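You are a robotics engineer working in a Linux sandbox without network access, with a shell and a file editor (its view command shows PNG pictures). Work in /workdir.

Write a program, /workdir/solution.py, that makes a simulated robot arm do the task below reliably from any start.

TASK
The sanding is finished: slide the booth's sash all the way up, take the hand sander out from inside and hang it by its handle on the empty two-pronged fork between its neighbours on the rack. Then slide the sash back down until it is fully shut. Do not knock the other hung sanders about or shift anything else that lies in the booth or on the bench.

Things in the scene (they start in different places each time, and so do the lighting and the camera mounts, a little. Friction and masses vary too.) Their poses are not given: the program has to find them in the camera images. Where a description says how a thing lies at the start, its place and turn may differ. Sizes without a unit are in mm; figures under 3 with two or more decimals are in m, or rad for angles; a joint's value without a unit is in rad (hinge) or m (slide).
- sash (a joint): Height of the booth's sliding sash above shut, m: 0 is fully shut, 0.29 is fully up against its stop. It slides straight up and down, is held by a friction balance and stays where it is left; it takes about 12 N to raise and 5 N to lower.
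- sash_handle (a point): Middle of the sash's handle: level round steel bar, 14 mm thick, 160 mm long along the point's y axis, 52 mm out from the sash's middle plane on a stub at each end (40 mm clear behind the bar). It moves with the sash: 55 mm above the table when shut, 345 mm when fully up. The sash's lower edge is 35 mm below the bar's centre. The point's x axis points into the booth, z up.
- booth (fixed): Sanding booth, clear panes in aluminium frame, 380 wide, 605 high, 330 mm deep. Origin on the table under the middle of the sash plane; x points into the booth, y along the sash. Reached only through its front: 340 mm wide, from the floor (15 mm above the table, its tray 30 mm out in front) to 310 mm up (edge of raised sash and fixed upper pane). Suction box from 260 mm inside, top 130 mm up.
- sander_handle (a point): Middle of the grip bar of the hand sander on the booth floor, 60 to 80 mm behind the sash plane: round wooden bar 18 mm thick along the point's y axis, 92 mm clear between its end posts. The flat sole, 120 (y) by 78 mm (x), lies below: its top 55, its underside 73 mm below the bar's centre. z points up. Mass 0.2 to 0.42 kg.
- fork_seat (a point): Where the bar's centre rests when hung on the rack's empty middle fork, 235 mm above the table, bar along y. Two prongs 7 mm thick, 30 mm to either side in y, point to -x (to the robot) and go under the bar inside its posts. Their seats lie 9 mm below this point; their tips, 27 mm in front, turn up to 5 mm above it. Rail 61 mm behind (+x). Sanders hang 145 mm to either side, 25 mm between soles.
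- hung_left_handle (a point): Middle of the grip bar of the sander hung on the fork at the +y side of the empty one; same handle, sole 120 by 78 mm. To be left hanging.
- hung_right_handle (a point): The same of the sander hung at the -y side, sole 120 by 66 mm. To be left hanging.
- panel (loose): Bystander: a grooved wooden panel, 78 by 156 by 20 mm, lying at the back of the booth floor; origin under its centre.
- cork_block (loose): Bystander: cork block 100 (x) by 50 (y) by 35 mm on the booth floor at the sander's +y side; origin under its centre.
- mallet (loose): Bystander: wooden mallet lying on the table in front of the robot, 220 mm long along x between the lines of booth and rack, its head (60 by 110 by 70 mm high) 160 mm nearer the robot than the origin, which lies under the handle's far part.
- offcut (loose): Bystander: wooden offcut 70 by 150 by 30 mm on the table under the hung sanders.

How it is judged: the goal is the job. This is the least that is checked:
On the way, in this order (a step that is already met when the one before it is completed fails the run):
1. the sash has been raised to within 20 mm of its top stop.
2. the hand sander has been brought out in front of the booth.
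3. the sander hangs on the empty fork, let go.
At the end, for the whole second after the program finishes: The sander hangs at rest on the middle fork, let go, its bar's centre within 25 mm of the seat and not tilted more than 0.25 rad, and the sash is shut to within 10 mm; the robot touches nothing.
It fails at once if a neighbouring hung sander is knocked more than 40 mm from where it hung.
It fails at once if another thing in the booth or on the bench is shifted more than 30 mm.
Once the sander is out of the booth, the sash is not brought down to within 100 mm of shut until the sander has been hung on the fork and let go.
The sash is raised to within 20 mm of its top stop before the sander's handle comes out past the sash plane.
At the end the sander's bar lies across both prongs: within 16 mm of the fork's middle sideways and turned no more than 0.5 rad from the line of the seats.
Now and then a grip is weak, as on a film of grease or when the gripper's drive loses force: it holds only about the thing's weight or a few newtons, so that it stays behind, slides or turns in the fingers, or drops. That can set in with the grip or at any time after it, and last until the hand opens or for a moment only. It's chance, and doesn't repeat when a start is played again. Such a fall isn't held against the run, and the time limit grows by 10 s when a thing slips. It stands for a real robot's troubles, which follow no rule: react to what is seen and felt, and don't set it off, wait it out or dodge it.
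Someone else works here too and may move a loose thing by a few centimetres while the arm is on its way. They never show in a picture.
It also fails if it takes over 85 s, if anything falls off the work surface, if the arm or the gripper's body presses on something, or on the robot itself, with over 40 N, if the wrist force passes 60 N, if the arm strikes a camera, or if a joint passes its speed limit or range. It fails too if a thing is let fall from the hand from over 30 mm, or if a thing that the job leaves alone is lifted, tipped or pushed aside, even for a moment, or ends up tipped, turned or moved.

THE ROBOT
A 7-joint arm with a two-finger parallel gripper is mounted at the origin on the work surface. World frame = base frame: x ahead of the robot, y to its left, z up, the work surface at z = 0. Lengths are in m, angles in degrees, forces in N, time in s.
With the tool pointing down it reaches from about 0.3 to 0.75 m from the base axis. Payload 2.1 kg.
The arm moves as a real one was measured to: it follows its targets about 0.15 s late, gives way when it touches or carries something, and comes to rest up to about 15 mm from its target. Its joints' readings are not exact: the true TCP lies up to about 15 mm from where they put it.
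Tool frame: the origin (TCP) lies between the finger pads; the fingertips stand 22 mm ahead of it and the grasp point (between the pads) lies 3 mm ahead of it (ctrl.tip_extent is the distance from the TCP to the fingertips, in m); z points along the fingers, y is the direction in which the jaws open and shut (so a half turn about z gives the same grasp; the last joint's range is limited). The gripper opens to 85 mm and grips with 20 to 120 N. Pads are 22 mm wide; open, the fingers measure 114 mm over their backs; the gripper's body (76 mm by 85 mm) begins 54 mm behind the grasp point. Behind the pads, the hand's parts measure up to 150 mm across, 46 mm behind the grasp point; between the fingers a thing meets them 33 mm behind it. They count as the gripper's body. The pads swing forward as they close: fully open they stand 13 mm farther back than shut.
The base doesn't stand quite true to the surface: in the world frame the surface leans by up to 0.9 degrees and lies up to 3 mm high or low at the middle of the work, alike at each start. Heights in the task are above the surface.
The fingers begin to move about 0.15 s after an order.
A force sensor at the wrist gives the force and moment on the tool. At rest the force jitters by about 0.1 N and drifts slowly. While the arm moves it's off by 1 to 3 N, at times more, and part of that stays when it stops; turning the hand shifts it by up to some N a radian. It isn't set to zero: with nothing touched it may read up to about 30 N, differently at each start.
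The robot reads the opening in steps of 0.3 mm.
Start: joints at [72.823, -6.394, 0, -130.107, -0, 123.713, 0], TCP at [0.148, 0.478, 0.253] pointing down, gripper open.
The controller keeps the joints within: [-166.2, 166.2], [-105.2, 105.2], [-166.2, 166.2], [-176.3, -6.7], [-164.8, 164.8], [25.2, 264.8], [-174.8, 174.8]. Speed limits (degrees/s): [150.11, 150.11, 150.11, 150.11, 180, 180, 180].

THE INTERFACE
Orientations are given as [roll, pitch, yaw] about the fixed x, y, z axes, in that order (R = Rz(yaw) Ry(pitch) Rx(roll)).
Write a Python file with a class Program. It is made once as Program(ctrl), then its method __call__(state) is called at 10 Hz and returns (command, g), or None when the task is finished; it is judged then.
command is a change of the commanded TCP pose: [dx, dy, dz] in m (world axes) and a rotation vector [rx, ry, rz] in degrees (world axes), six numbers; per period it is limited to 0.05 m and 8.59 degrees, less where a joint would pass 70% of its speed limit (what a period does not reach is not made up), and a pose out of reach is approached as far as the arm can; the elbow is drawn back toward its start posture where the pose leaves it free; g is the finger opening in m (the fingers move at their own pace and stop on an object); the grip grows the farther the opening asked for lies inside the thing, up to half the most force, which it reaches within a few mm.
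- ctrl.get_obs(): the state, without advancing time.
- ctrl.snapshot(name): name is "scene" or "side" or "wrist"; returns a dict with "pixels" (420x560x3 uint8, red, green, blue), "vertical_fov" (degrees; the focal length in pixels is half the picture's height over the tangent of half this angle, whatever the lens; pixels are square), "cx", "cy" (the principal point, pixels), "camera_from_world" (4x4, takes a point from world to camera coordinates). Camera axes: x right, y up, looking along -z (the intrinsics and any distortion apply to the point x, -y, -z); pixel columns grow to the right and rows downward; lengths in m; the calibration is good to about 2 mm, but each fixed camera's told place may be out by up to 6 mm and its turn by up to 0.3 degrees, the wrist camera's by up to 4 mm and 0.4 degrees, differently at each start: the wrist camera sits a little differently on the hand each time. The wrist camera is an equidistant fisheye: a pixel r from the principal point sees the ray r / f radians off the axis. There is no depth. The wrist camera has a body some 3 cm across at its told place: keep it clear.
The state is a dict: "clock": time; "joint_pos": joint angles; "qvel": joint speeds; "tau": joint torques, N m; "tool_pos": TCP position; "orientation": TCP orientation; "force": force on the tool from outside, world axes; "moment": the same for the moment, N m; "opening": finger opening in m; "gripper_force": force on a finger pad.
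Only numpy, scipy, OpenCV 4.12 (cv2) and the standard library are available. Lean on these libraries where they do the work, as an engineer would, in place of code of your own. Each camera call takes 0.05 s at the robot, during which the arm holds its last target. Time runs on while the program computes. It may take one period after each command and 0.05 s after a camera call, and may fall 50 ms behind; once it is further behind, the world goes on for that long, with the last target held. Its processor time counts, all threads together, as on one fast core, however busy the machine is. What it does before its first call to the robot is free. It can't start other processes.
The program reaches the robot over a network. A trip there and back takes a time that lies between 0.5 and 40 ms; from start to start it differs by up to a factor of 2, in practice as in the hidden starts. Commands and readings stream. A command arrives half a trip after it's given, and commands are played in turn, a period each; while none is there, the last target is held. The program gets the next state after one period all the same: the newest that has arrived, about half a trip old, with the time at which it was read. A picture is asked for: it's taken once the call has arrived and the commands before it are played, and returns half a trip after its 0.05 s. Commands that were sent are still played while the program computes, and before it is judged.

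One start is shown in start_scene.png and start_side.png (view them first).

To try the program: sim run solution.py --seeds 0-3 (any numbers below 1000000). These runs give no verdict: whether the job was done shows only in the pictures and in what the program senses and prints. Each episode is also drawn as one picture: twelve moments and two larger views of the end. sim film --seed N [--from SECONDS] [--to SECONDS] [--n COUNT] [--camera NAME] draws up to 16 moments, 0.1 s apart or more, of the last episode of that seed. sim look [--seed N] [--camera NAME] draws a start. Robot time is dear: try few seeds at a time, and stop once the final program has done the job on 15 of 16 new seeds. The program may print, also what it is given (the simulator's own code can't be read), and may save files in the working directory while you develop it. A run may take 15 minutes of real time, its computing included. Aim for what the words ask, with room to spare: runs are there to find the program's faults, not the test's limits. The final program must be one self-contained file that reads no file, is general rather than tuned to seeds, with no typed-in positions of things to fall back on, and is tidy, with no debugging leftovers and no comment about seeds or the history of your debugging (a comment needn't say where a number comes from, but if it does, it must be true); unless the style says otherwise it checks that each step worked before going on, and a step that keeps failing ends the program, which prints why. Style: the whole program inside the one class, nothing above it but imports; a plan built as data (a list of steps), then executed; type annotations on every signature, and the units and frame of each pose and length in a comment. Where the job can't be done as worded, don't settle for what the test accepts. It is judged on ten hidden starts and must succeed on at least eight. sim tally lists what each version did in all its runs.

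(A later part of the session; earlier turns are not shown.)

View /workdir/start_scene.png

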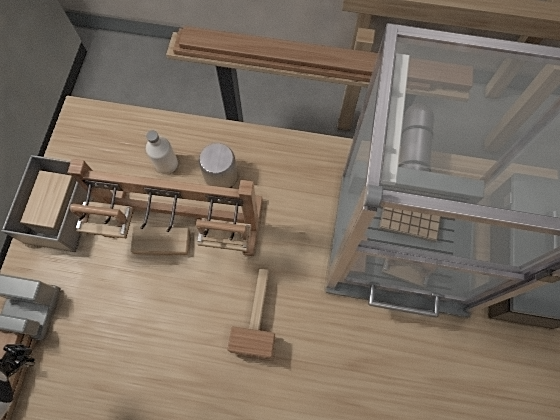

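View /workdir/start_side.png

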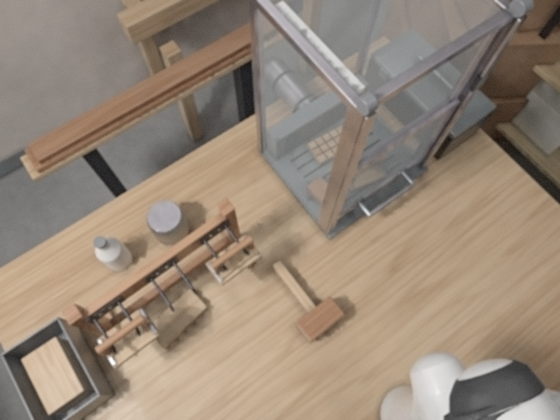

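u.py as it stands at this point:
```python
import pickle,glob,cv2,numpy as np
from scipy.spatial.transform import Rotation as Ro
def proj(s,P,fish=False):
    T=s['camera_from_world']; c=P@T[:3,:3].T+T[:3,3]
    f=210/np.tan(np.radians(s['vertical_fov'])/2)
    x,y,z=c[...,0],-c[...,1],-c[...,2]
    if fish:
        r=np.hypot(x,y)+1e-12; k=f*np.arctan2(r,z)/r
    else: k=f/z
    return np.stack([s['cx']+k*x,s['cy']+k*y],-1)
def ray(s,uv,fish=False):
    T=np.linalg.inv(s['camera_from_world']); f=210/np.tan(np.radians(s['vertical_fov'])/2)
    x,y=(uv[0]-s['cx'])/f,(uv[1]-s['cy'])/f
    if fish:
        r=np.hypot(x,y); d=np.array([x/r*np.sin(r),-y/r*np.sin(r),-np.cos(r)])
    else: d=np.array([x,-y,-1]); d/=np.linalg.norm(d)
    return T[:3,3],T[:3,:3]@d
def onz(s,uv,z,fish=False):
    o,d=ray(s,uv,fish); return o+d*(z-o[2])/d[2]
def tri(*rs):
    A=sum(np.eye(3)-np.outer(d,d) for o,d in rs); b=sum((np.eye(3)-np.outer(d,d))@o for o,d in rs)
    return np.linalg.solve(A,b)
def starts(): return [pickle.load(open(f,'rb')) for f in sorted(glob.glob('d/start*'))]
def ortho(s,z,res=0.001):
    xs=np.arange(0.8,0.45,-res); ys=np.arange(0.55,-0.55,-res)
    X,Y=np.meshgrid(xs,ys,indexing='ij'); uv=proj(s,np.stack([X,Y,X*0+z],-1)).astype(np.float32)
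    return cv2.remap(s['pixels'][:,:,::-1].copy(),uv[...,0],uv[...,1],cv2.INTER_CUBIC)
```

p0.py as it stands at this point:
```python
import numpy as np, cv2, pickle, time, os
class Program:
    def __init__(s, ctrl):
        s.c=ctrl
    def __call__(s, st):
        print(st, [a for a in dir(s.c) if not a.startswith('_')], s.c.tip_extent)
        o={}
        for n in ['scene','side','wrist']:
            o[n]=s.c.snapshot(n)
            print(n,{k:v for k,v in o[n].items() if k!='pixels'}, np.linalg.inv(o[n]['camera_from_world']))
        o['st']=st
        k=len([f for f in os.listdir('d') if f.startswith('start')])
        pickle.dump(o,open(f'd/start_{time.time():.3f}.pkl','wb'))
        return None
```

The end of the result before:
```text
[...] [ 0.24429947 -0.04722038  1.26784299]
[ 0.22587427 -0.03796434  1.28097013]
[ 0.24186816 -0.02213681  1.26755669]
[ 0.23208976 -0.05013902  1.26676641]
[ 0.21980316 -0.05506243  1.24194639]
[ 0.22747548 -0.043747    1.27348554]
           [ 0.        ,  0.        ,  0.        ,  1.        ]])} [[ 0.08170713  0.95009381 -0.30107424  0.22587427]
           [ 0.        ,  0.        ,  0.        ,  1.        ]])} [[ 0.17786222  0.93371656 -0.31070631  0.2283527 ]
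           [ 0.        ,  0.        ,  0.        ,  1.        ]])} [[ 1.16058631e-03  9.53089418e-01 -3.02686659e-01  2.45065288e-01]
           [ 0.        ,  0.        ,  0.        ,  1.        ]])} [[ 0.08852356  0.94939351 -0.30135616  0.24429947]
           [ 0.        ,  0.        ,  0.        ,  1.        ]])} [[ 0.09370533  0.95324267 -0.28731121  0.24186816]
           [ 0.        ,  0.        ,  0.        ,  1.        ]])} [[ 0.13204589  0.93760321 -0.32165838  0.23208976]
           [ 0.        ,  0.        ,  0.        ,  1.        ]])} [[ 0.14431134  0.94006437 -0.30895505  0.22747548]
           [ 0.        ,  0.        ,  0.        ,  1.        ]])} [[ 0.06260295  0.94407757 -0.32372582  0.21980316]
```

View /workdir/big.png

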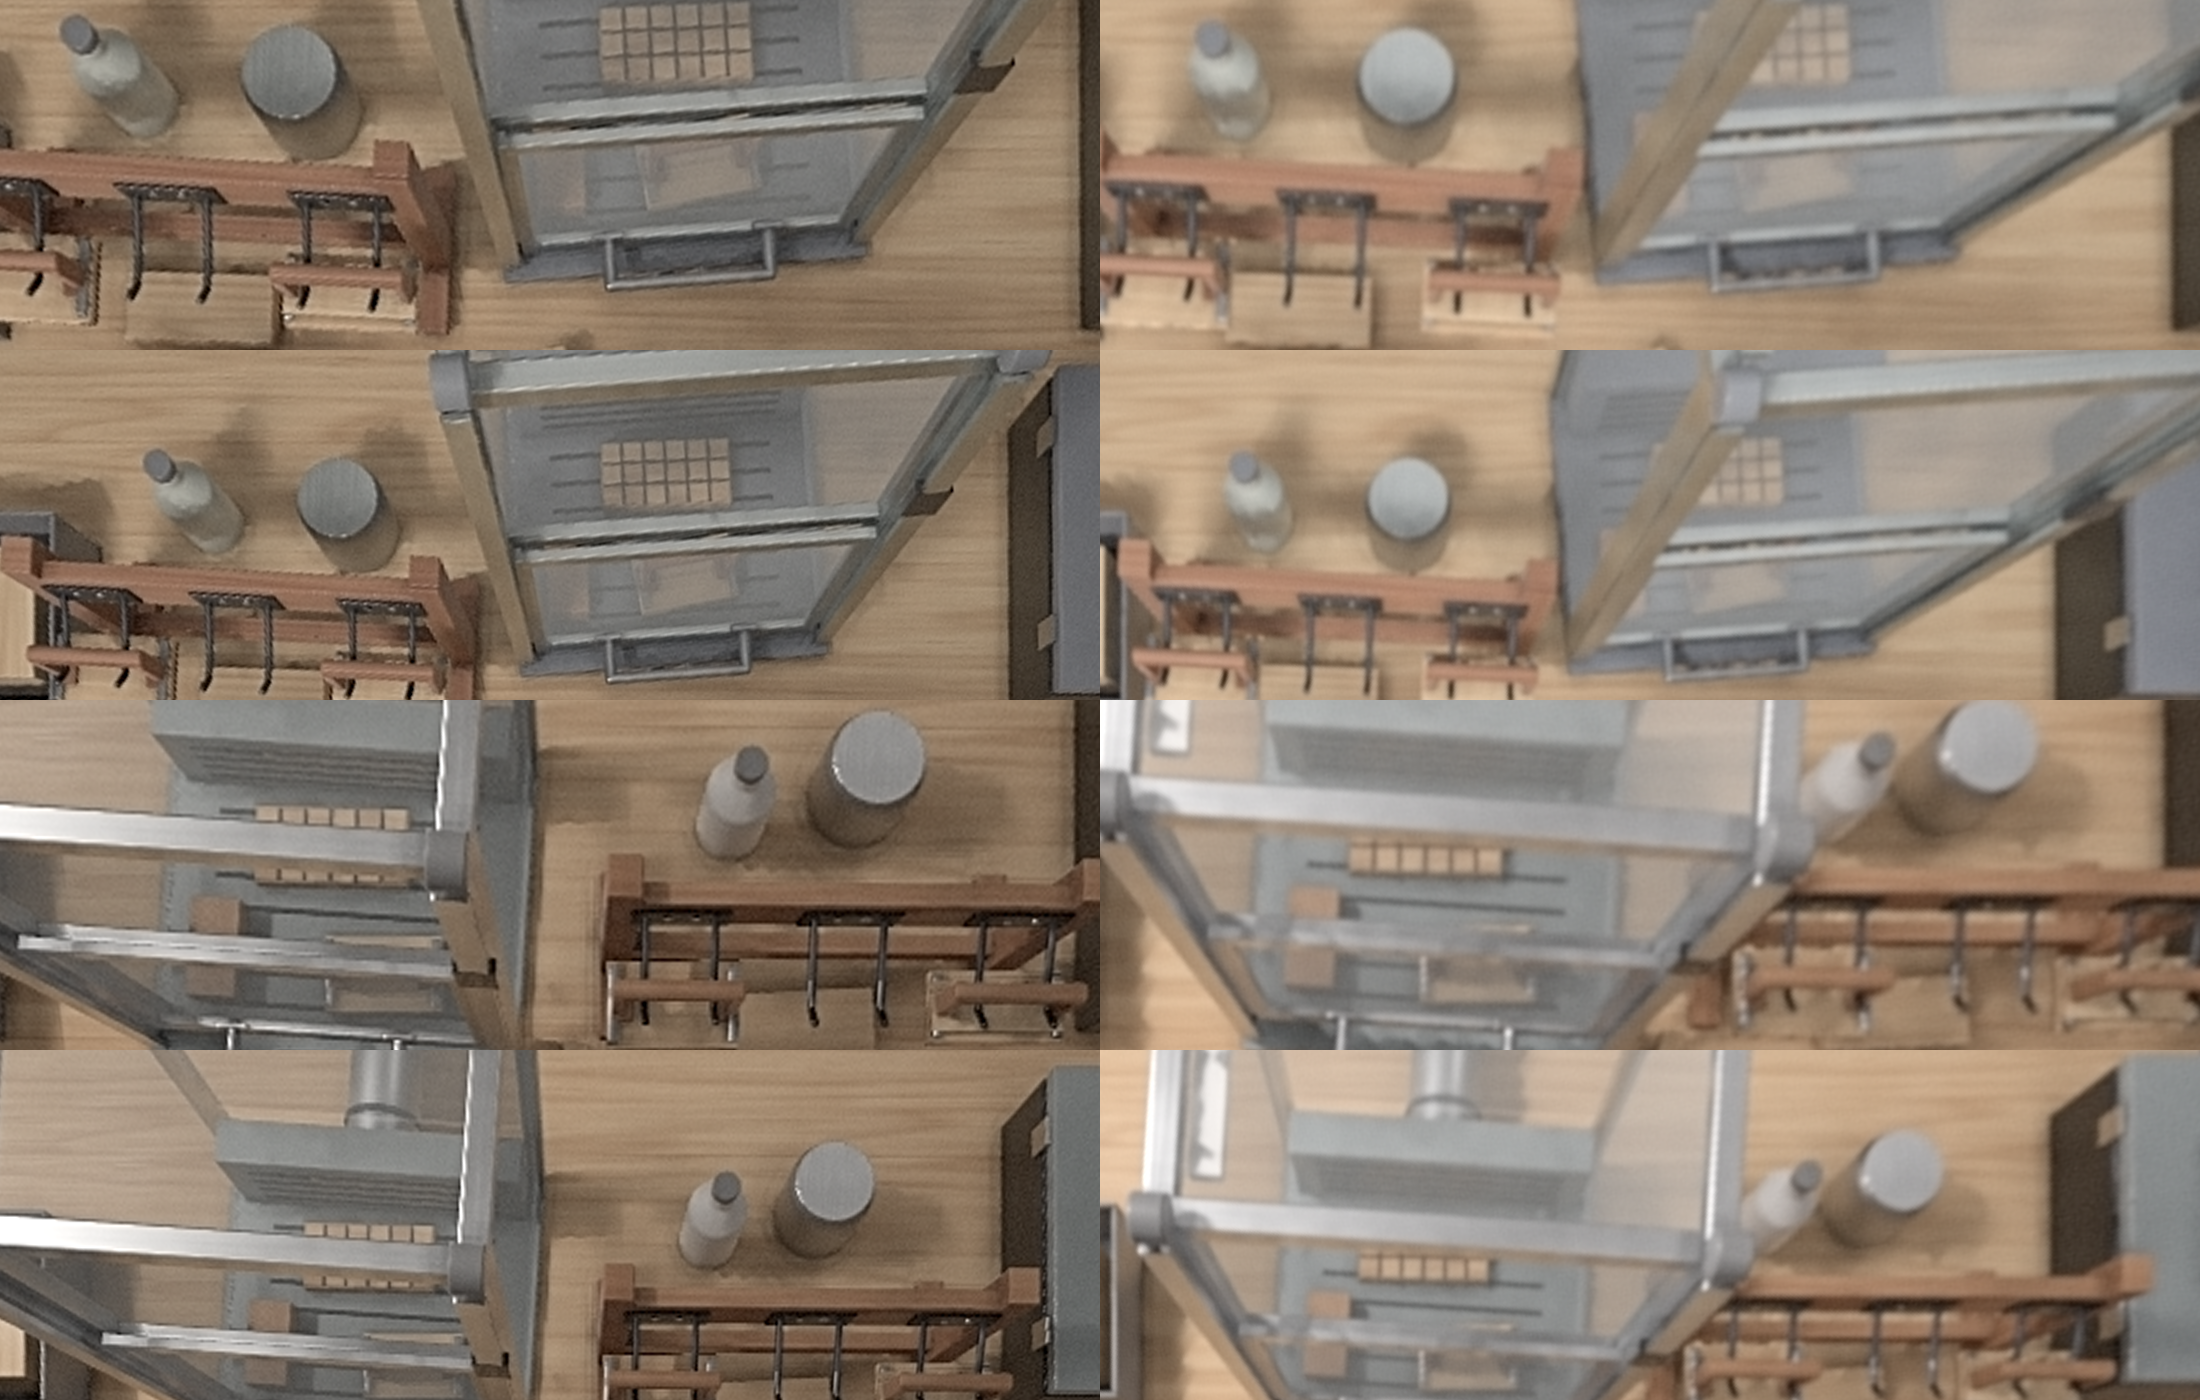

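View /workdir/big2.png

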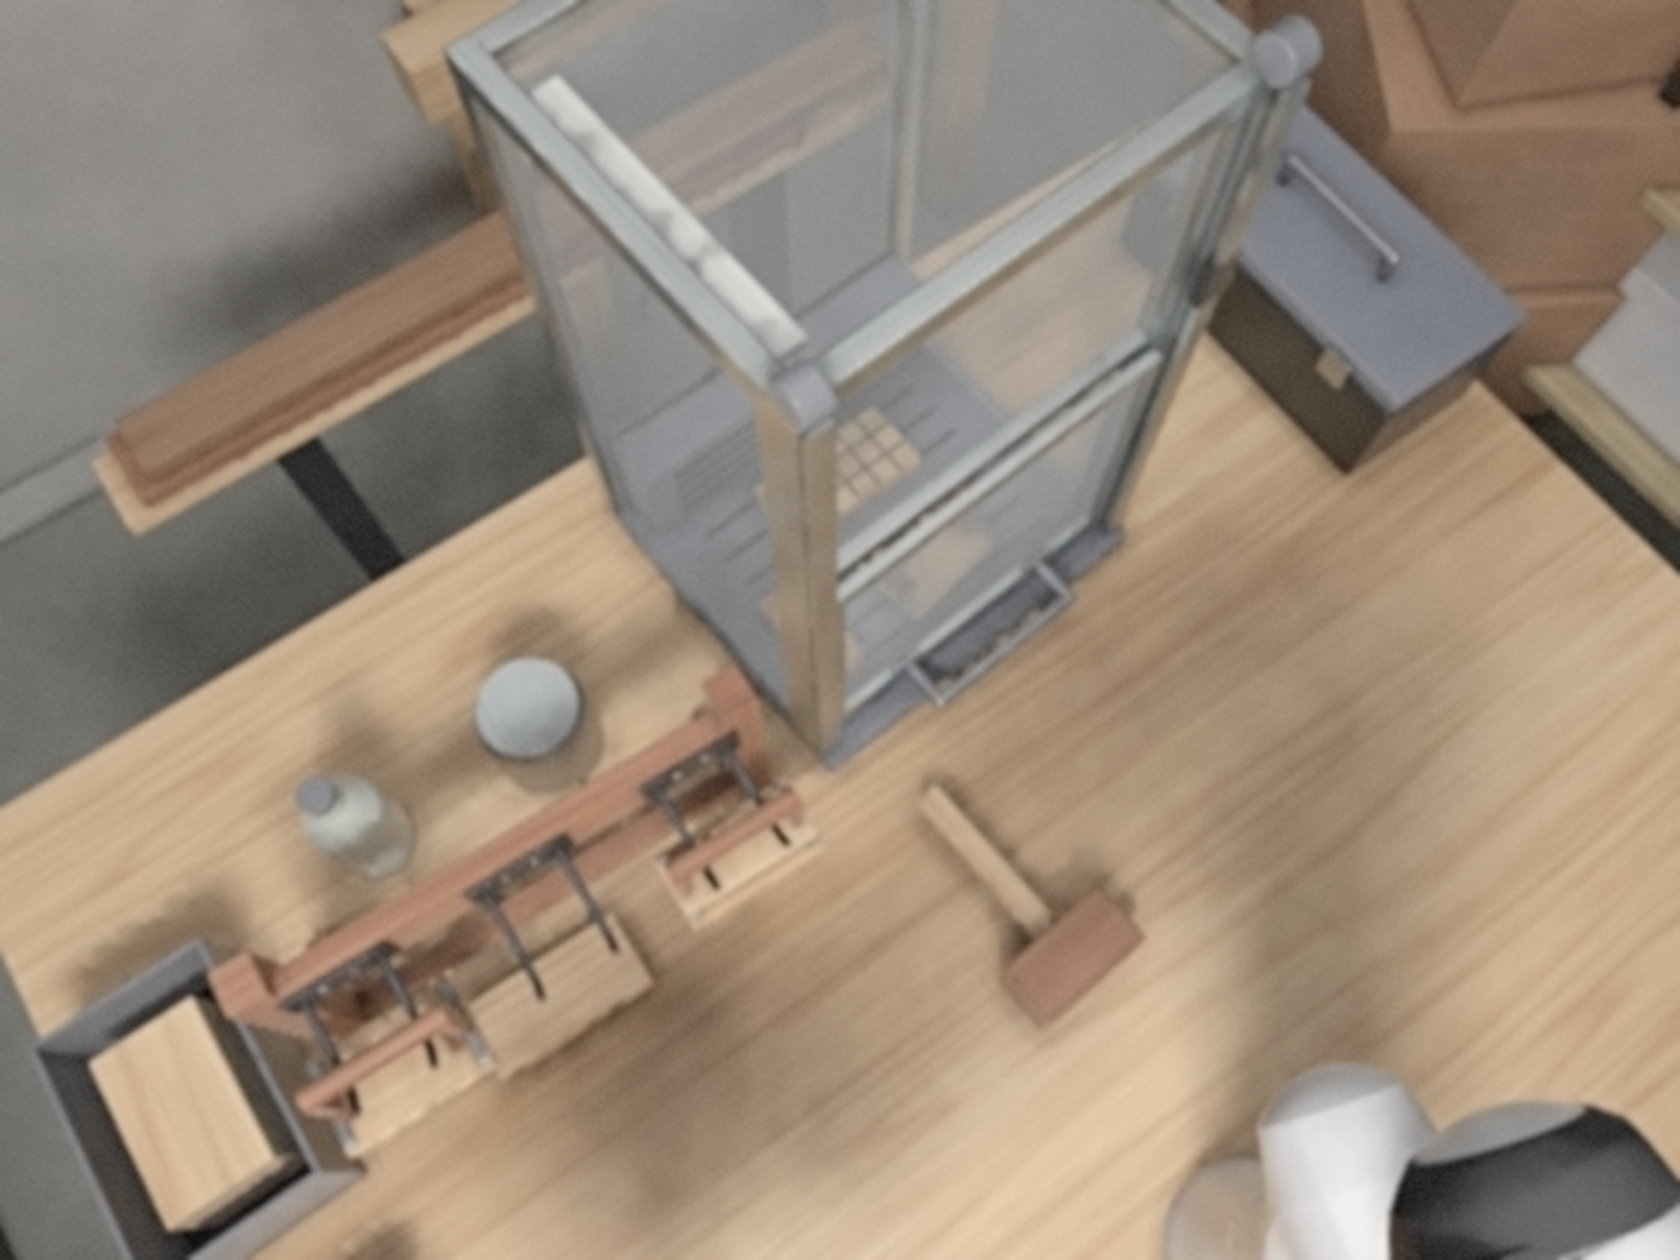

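```bash
cd /workdir; cat > kin.py <<'E'
import numpy as np
from scipy.spatial.transform import Rotation as Ro
DH=[(0,.333,0),(0,0,-90),(0,.316,90),(.0825,0,90),(-.0825,.384,-90),(0,0,90),(.088,0,90)]
def frames(q):
    T=np.eye(4);o=[]
    for (a,d,al),t in zip(DH,np.radians(q)):
        al=np.radians(al);c,s,ca,sa=np.cos(t),np.sin(t),np.cos(al),np.sin(al)
        T=T@np.array([[c,-s,0,a],[s*ca,c*ca,-sa,-d*sa],[s*sa,c*sa,ca,d*ca],[0,0,0,1]]);o.append(T)
    return o
if __name__=='__main__':
    from u import *
    st=starts()[0]['st'];F=frames(st['joint_pos'])[-1]
    T=np.eye(4);T[:3,:3]=Ro.from_euler('xyz',st['orientation'],degrees=True).as_matrix();T[:3,3]=st['tool_pos']
    np.set_printoptions(precision=4,suppress=True)
    print(np.linalg.inv(F)@T); print(np.linalg.inv(T)@np.linalg.inv(starts()[0]['wrist']['camera_from_world']))
E
python3 kin.py
cat > coarse.py <<'E'
from u import *
import time
def grid(xs,ys,z,w):
    P=np.array([(x,y,z) for x in xs for y in ys]);return np.c_[P,np.full(len(P),w/len(P))]
def feats(s):
    im=cv2.GaussianBlur(s['pixels'].astype(np.float32),(0,0),0.7)+4
    chroma=(im[...,0]-im[...,2])/im.sum(2)
    ref=np.median(chroma[250:400,150:400])
    gray=np.clip(1-chroma/ref,0,0.8)/0.8
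    L=np.log(im[...,0])
    dark=np.clip(cv2.morphologyEx(L,cv2.MORPH_BLACKHAT,np.ones((7,7))),0,.6)/.6
    return dict(gray=gray,dark=dark)
def search(views,key,tm,res=0.003):
    xs=np.arange(0.2,0.95,res);ys=np.arange(-.75,.75,res);m=int(.26/res);mx=int(.14/res)
    X,Y=np.meshgrid(xs,ys,indexing='ij');maps={}
    for z in np.unique(tm[:,2]):
        maps[z]=0
        for s in views:
            uv=proj(s,np.stack([X,Y,X*0+z],-1)).astype(np.float32)
            maps[z]=maps[z]+cv2.remap(s['f'][key],uv[...,0],uv[...,1],cv2.INTER_LINEAR)/len(views)
    out=[];A=[]
    for yaw in np.radians(np.arange(-30,31,1.5)):
        c,s=np.cos(yaw),np.sin(yaw);acc=np.zeros((len(xs)-2*mx,len(ys)-2*m),np.float32)
        for x,y,z,w in tm:
            i=mx+int(np.clip(round((c*x-s*y)/res),-mx,mx));j=m+int(round((s*x+c*y)/res))
            acc+=np.float32(w)*maps[z][i:i+acc.shape[0],j:j+acc.shape[1]]
        i,j=np.unravel_index(acc.argmax(),acc.shape);out.append((acc[i,j],xs[i+mx],ys[j+m],np.degrees(yaw)));A.append(acc)
    b=max(out);A=np.max(A,0);A[np.hypot(X-b[1],Y-b[2])[mx:-mx,m:-m]<0.03]=0
    return np.array([*b,A.max()])
L=np.linspace
out=[*L(-.18,-.1,5),*L(.1,.18,5)]
BOOTH=np.vstack([grid([-.024],L(-.18,.18,19),.015,1),grid([-.042],out,0,-.7),grid([-.024,-.015],[-.2,.2],.015,-.4),grid([-.052],L(-.075,.075,9),.055,.6),grid([-.068],L(-.075,.075,9),.055,-.5),grid([-.052,-.046],[-.097,.097],.055,-.2)])
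RACK=np.vstack([grid(L(-.015,.045,6),[-.03,.03],.226,1),grid(L(-.015,.045,6),[-.042,-.018,.018,.042],.226,-1),grid([-.02,.02,.03,.04],[-.175,-.115,.115,.175],.226,1),grid([-.02,.02,.03,.04],[-.163,-.127,.127,.163],.226,-.7)])
if __name__=='__main__':
  np.set_printoptions(precision=3,suppress=True);ims=[]
  for o in starts():
    V=[o['scene'],o['side']]
    for s in V:s['f']=feats(s)
    t=time.time();b=search(V,'gray',BOOTH);r=search(V,'dark',RACK);print(b,r,round(time.time()-t,2))
    im=cv2.resize(V[0]['pixels'][:,:,::-1],None,fx=2,fy=2)
    for p,tm in((b,BOOTH),(r,RACK)):
        P=tm[:,:3]@Ro.from_euler('z',p[3],degrees=True).as_matrix().T+[p[1],p[2],0]
        for uv,w in zip(proj(V[0],P),tm[:,3]):
            if w>0: cv2.circle(im,(int(uv[0]*2+1),int(uv[1]*2+1)),1,(0,255,0),-1)
    ims.append(im[330:680])
  cv2.imwrite('big.png',np.vstack([np.hstack(ims[i:i+2]) for i in range(0,8,2)]))
E
python3 coarse.py
```

View /workdir/big.png

```text
[[ 1.      0.      0.      0.    ]
 [ 0.      1.     -0.     -0.    ]
 [-0.      0.      1.      0.2584]
 [ 0.      0.      0.      1.    ]]
[[ 0.0004 -0.9541 -0.2994 -0.0766]
 [-1.     -0.0006  0.0005 -0.0147]
 [-0.0006  0.2994 -0.9541 -0.1208]
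 [ 0.      0.      0.      1.    ]]
[ 1.434  0.572 -0.138  4.5    1.067] [ 0.911  0.482  0.315 -4.5    0.699] 0.25
[ 1.157  0.476  0.228 -4.5    0.918] [ 0.843  0.476 -0.261 -1.5    0.616] 0.21
[ 1.352  0.542 -0.156  0.     0.991] [ 1.278  0.497  0.321 -1.5    0.913] 0.22
[ 0.873  0.578  0.228 -4.5    0.843] [ 0.567  0.599 -0.237 -1.5    0.448] 0.21
[ 1.29   0.518  0.27  -3.     1.066] [ 0.999  0.554 -0.282  0.     0.756] 0.2
[ 1.033  0.488 -0.339  7.5    0.993] [  0.95    0.518   0.282 -10.5     0.699] 0.22
[ 1.095  0.548 -0.318 -3.     0.906] [ 1.166  0.539  0.18  -7.5    0.752] 0.18
[1.488 0.563 0.216 0.    1.159] [ 1.272  0.488 -0.252  1.5    0.95 ] 0.18
```

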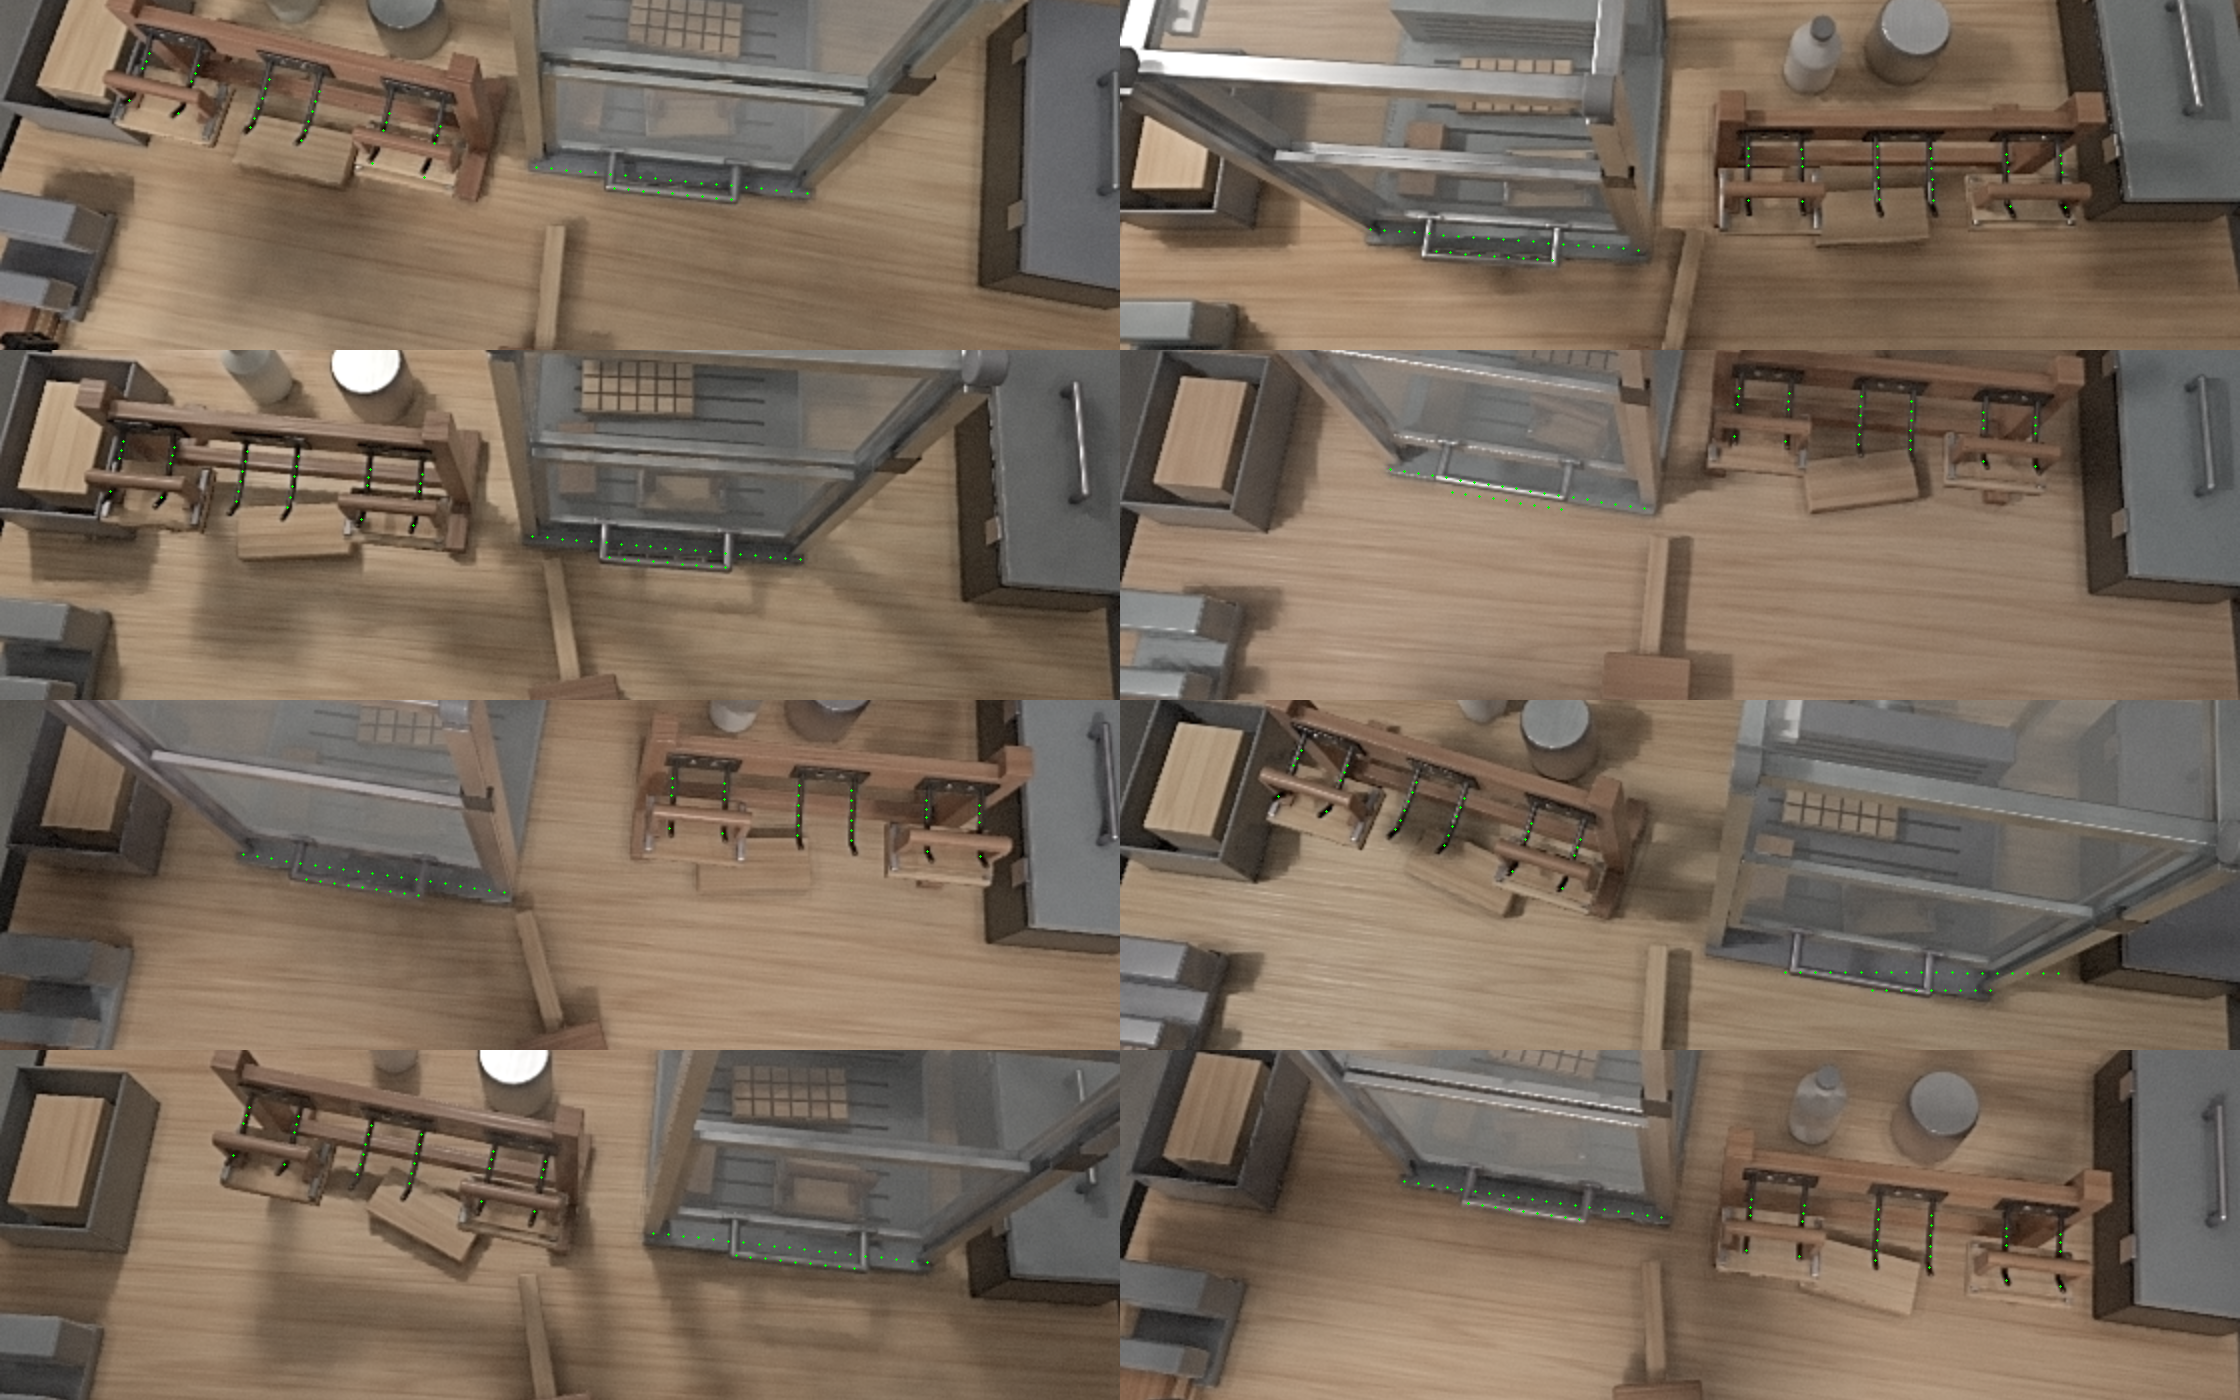

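```bash
cd /workdir; cat > ik.py <<'E'
from kin import *
np.set_printoptions(precision=3,suppress=True,linewidth=150)
q0=np.array([72.823,-6.394,0,-130.107,0,123.713,0])
lo=np.array([-166.2,-105.2,-166.2,-176.3,-164.8,25.2,-174.8]);hi=np.array([166.2,105.2,166.2,-6.7,164.8,264.8,174.8])
def fk(q):
    F=frames(q);T=F[-1].copy();T[:3,3]+=.2584*T[:3,2];return T,F
def toolR(yaw,pitch,side):
    p=np.radians(pitch);z=np.array([np.cos(p),0,-np.sin(p)]);x=np.array([0,-side,0.])
    return Ro.from_euler('z',yaw,degrees=True).as_matrix()@np.c_[x,np.cross(z,x),z]
def go(q,p,R,n=40,k=.05):
    T,_=fk(q);p0=T[:3,3];R0=T[:3,:3];rv=Ro.from_matrix(R@R0.T).as_rotvec()
    for s in list(np.linspace(0,1,n))+[1]*10:
        pt=p0+s*(p-p0);Rt=Ro.from_rotvec(s*rv).as_matrix()@R0
        for it in range(2):
            T,F=fk(q);J=np.array([np.r_[np.cross(f[:3,2],T[:3,3]-f[:3,3]),f[:3,2]] for f in F]).T
            e=np.r_[pt-T[:3,3],Ro.from_matrix(Rt@T[:3,:3].T).as_rotvec()];Ji=np.linalg.pinv(J)
            q=q+np.degrees(Ji@e)+(np.eye(7)-Ji@J)@(q0-q)*k
    return q
if __name__=='__main__':
  for b in [(.476,.228,-4.5),(.54,-.14,0),(.49,-.27,-3),(.49,-.14,0)]:
   for side in (1,-1):
    print(b,side);q=go(q0,np.array([.42,0,.35]),toolR(0,70,side))
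    for nm,dx,z,pi in [('pre',-.052-.05,.125,52),('shut',-.052,.055,52),('mid',-.052,.2,52),('top',-.052,.345,52),('look',-.06,.2,42),('sander',.07,.088,42),('out',-.11,.12,42)]:
        q=go(q,np.array([b[0]+dx,b[1],z]),toolR(b[2],pi,side));print(' ',nm,q.round(),fk(q)[1][4][:3,3])
E
python3 ik.py
cat > p0.py <<'E'
import numpy as np, pickle, time
class Program:
    def __init__(s, ctrl):
        s.c=ctrl
    def __call__(s, st):
        o={n:s.c.snapshot(n) for n in ['scene','side','wrist']}
        o['st']=st; f=f'd/start_{time.time():.3f}.pkl'; print(f)
        pickle.dump(o,open(f,'wb'))
E
cd d; i=0; for f in $(ls start*); do s=$(echo 1 2 3 0 4 5 7 6 | cut -d' ' -f$((++i))); echo; done >/dev/null; set -- 1 2 3 0 4 5 7 6; for f in $(ls start*); do mv $f start_00$1.pkl; shift; done; cd ..
sim run p0.py --seeds 8-23 > p0.log; awk '/^seed/{s=$2+0} /d\/start/{printf "mv %s d/start_%03d.pkl\n",$1,s}' p0.log | sh; ls d; python3 coarse.py
```

```text
(0.476, 0.228, -4.5) 1
  pre [ -41.  -30.  101. -165.   47.  188.  112.] [0.149 0.212 0.279]
  shut [ -80.  -35.  127. -158.   16.  202.  135.] [0.212 0.182 0.221]
  mid [ -33.  -38.   82. -158.   47.  173.  103.] [0.196 0.226 0.351]
  top [ -11.  -43.   46. -153.   14.  151.  119.] [0.201 0.203 0.501]
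  look [ -35.  -39.   92. -162.   56.  186.  103.] [0.166 0.228 0.309]
  sander [ -94.  -43.  129. -144.   16.  205.  130.] [0.305 0.19  0.211]
  out [ -45.  -38.  113. -168.   43.  199.  128.] [0.124 0.192 0.242]
(0.476, 0.228, -4.5) -1
  pre [  51.   -7.  -17. -158.  -96.  156.   38.] [0.252 0.168 0.362]
  shut [  43.   12.  -13. -145. -115.  159.   57.] [0.32  0.188 0.304]
  mid [  48.  -14.  -18. -154.  -77.  155.   12.] [0.273 0.154 0.415]
  top [  47.  -31.  -11. -150.  -49.  139.  -17.] [0.239 0.158 0.533]
  look [  51.  -15.  -17. -157.  -97.  148.   33.] [0.251 0.167 0.409]
  sander [  36.   19.  -10. -131. -122.  157.   58.] [0.4   0.192 0.316]
  out [  57.   -7.  -17. -160. -109.  144.   55.] [0.219 0.189 0.347]
(0.54, -0.14, 0) 1
  pre [  70.  -28.  -90. -167.   27.  205.   33.] [ 0.241 -0.066  0.299]
  shut [  97.  -48. -113. -154.   33.  218.   17.] [ 0.308 -0.056  0.243]
  mid [  44.  -17.  -55. -158.   41.  187.   32.] [ 0.292 -0.066  0.375]
  top [  -2.  -30.  -15. -153.   11.  160.   62.] [ 0.267 -0.099  0.501]
  look [  60.  -32.  -77. -165.   25.  206.   35.] [ 0.254 -0.068  0.335]
  sander [ 106.  -58. -113. -136.   32.  220.   13.] [ 0.405 -0.054  0.246]
  out [  73.  -48. -101. -171.   17.  223.   23.] [ 0.215 -0.059  0.267]
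(0.54, -0.14, 0) -1
  pre [  13.   10.  -51. -162.  -56.  216.  -66.] [ 0.215 -0.175  0.279]
  shut [   8.   32.  -38. -151.  -45.  227.  -64.] [ 0.267 -0.179  0.21 ]
  mid [  16.    1.  -53. -144.  -98.  202.  -21.] [ 0.304 -0.222  0.384]
  top [  -4.   -8.  -22. -119. -157.  216.   48.] [ 0.381 -0.198  0.589]
  look [  17.    1.  -54. -160.  -52.  215.  -69.] [ 0.233 -0.172  0.312]
  sander [   8.   39.  -35. -133.  -41.  227.  -57.] [ 0.369 -0.189  0.206]
  out [   9.   24.  -46. -165.  -44.  240.  -75.] [ 0.181 -0.162  0.23 ]
(0.49, -0.27, -3) 1
  pre [  47.  -32.  -89. -162.   28.  192.   15.] [ 0.216 -0.176  0.315]
  shut [  76.  -45. -113. -152.   29.  204.    8.] [ 0.274 -0.174  0.251]
  mid [  31.  -21.  -64. -155.   38.  178.   19.] [ 0.261 -0.177  0.386]
  top [  -4.  -30.  -31. -149.   11.  155.   48.] [ 0.231 -0.2    0.509]
  look [  40.  -39.  -78. -161.   29.  192.   15.] [ 0.227 -0.174  0.356]
  sander [  88.  -55. -113. -138.   28.  209.    8.] [ 0.364 -0.173  0.251]
  out [  45.  -49.  -97. -166.   17.  202.    8.] [ 0.185 -0.172  0.284]
(0.49, -0.27, -3) -1
  pre [  53.  -25. -113. -158.  -57.  193.  -95.] [ 0.161 -0.25   0.275]
  shut [  90.  -32. -138. -153.  -23.  203. -121.] [ 0.222 -0.213  0.212]
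  mid [  39.  -36.  -89. -152.  -59.  173.  -87.] [ 0.21  -0.263  0.35 ]
  top [  27.  -52.  -62. -146.  -46.  146.  -92.] [ 0.21  -0.255  0.494]
  look [  44.  -29. -100. -155.  -63.  194.  -87.] [ 0.179 -0.262  0.308]
  sander [ 103.  -40. -139. -139.  -19.  207. -118.] [ 0.319 -0.216  0.203]
  out [  57.  -32. -121. -163.  -43.  206. -117.] [ 0.138 -0.217  0.235]
(0.49, -0.14, 0) 1
  pre [  53.  -30.  -79. -175.   22.  206.   33.] [ 0.191 -0.066  0.299]
  shut [  88.  -48. -111. -162.   28.  221.   19.] [ 0.257 -0.057  0.241]
  mid [  25.  -24.  -40. -167.   40.  187.   31.] [ 0.243 -0.065  0.376]
  top [  -8.  -39.  -13. -160.   12.  157.   60.] [ 0.219 -0.096  0.502]
  look [  44.  -36.  -66. -173.   24.  205.   33.] [ 0.206 -0.066  0.337]
  sander [  99.  -57. -112. -146.   27.  223.   16.] [ 0.352 -0.055  0.243]
  out [  61.  -48.  -99. -178.   13.  223.   21.] [ 0.167 -0.058  0.269]
(0.49, -0.14, 0) -1
  pre [   9.    4.  -53. -170.  -54.  215.  -77.] [ 0.161 -0.159  0.276]
  shut [   8.   31.  -41. -158.  -44.  232.  -70.] [ 0.214 -0.17   0.208]
  mid [  10.   -9.  -51. -152. -103.  198.  -23.] [ 0.251 -0.221  0.382]
  top [ -21.  -15.  -11. -128. -152.  217.   40.] [ 0.324 -0.207  0.584]
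  look [  13.   -9.  -54. -169.  -50.  212.  -80.] [ 0.18  -0.155  0.308]
  sander [  10.   36.  -37. -142.  -39.  233.  -62.] [ 0.316 -0.182  0.203]
  out [   5.   23.  -48. -172.  -47.  245.  -81.] [ 0.13  -0.153  0.228]
start_000.pkl
start_001.pkl
start_002.pkl
start_003.pkl
start_004.pkl
start_005.pkl
start_006.pkl
start_007.pkl
start_008.pkl
start_009.pkl
start_010.pkl
start_011.pkl
start_012.pkl
start_013.pkl
start_014.pkl
start_015.pkl
start_016.pkl
start_017.pkl
start_018.pkl
start_019.pkl
start_020.pkl
start_021.pkl
start_022.pkl
start_023.pkl
[ 0.873  0.578  0.228 -4.5    0.843] [ 0.567  0.599 -0.237 -1.5    0.448] 0.24
[ 1.434  0.572 -0.138  4.5    1.067] [ 0.911  0.482  0.315 -4.5    0.699] 0.18
[ 1.157  0.476  0.228 -4.5    0.918] [ 0.843  0.476 -0.261 -1.5    0.616] 0.18
[ 1.352  0.542 -0.156  0.     0.991] [ 1.278  0.497  0.321 -1.5    0.913] 0.18
[ 1.29   0.518  0.27  -3.     1.066] [ 0.999  0.554 -0.282  0.     0.756] 0.19
[ 1.033  0.488 -0.339  7.5    0.993] [  0.95    0.518   0.282 -10.5     0.699] 0.18
[1.488 0.563 0.216 0.    1.159] [ 1.272  0.488 -0.252  1.5    0.95 ] 0.18
[ 1.095  0.548 -0.318 -3.     0.906] [ 1.166  0.539  0.18  -7.5    0.752] 0.18
[1.261 0.494 0.327 3.    0.964] [ 0.718  0.521 -0.294 -7.5    0.641] 0.18
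[ 1.332  0.581 -0.255  3.     1.107] [0.803 0.545 0.261 0.    0.698] 0.17
[ 1.116  0.485  0.288 -3.     0.991] [ 0.604  0.494 -0.243 -4.5    0.504] 0.18
[ 0.998  0.581  0.207 -4.5    0.897] [ 0.975  0.587 -0.249  1.5    0.719] 0.18
[ 1.103  0.527 -0.213 -3.     1.038] [ 0.629  0.491  0.249 -1.5    0.548] 0.17
[ 1.085  0.512 -0.249  7.5    1.071] [ 0.838  0.533  0.303 -9.     0.777] 0.18
[ 1.194  0.554 -0.195  3.     1.055] [0.662 0.494 0.297 7.5   0.516] 0.18
[0.928 0.605 0.189 0.    0.918] [ 1.006  0.473 -0.264 -1.5    0.832] 0.18
[ 1.089  0.521 -0.21  -1.5    1.015] [0.475 0.452 0.279 9.    0.437] 0.17
[1.492 0.584 0.324 0.    1.044] [ 0.724  0.512 -0.282  0.     0.706] 0.18
[ 1.495  0.593 -0.129 -4.5    1.14 ] [ 0.555  0.5    0.3   10.5    0.499] 0.17
[ 0.8    0.569 -0.216 -3.     0.737] [ 0.731  0.47   0.249 -6.     0.69 ] 0.17
[ 1.38   0.548 -0.306  0.     1.138] [0.917 0.551 0.276 7.5   0.768] 0.17
[ 1.121  0.584  0.237 -4.5    0.974] [  1.057   0.569  -0.234 -10.5     0.877] 0.17
[ 1.209  0.587 -0.15   0.     1.089] [1.066 0.485 0.279 9.    0.786] 0.17
[ 1.277  0.593  0.183 -3.     1.045] [ 1.115  0.509 -0.252  0.     0.81 ] 0.17
```

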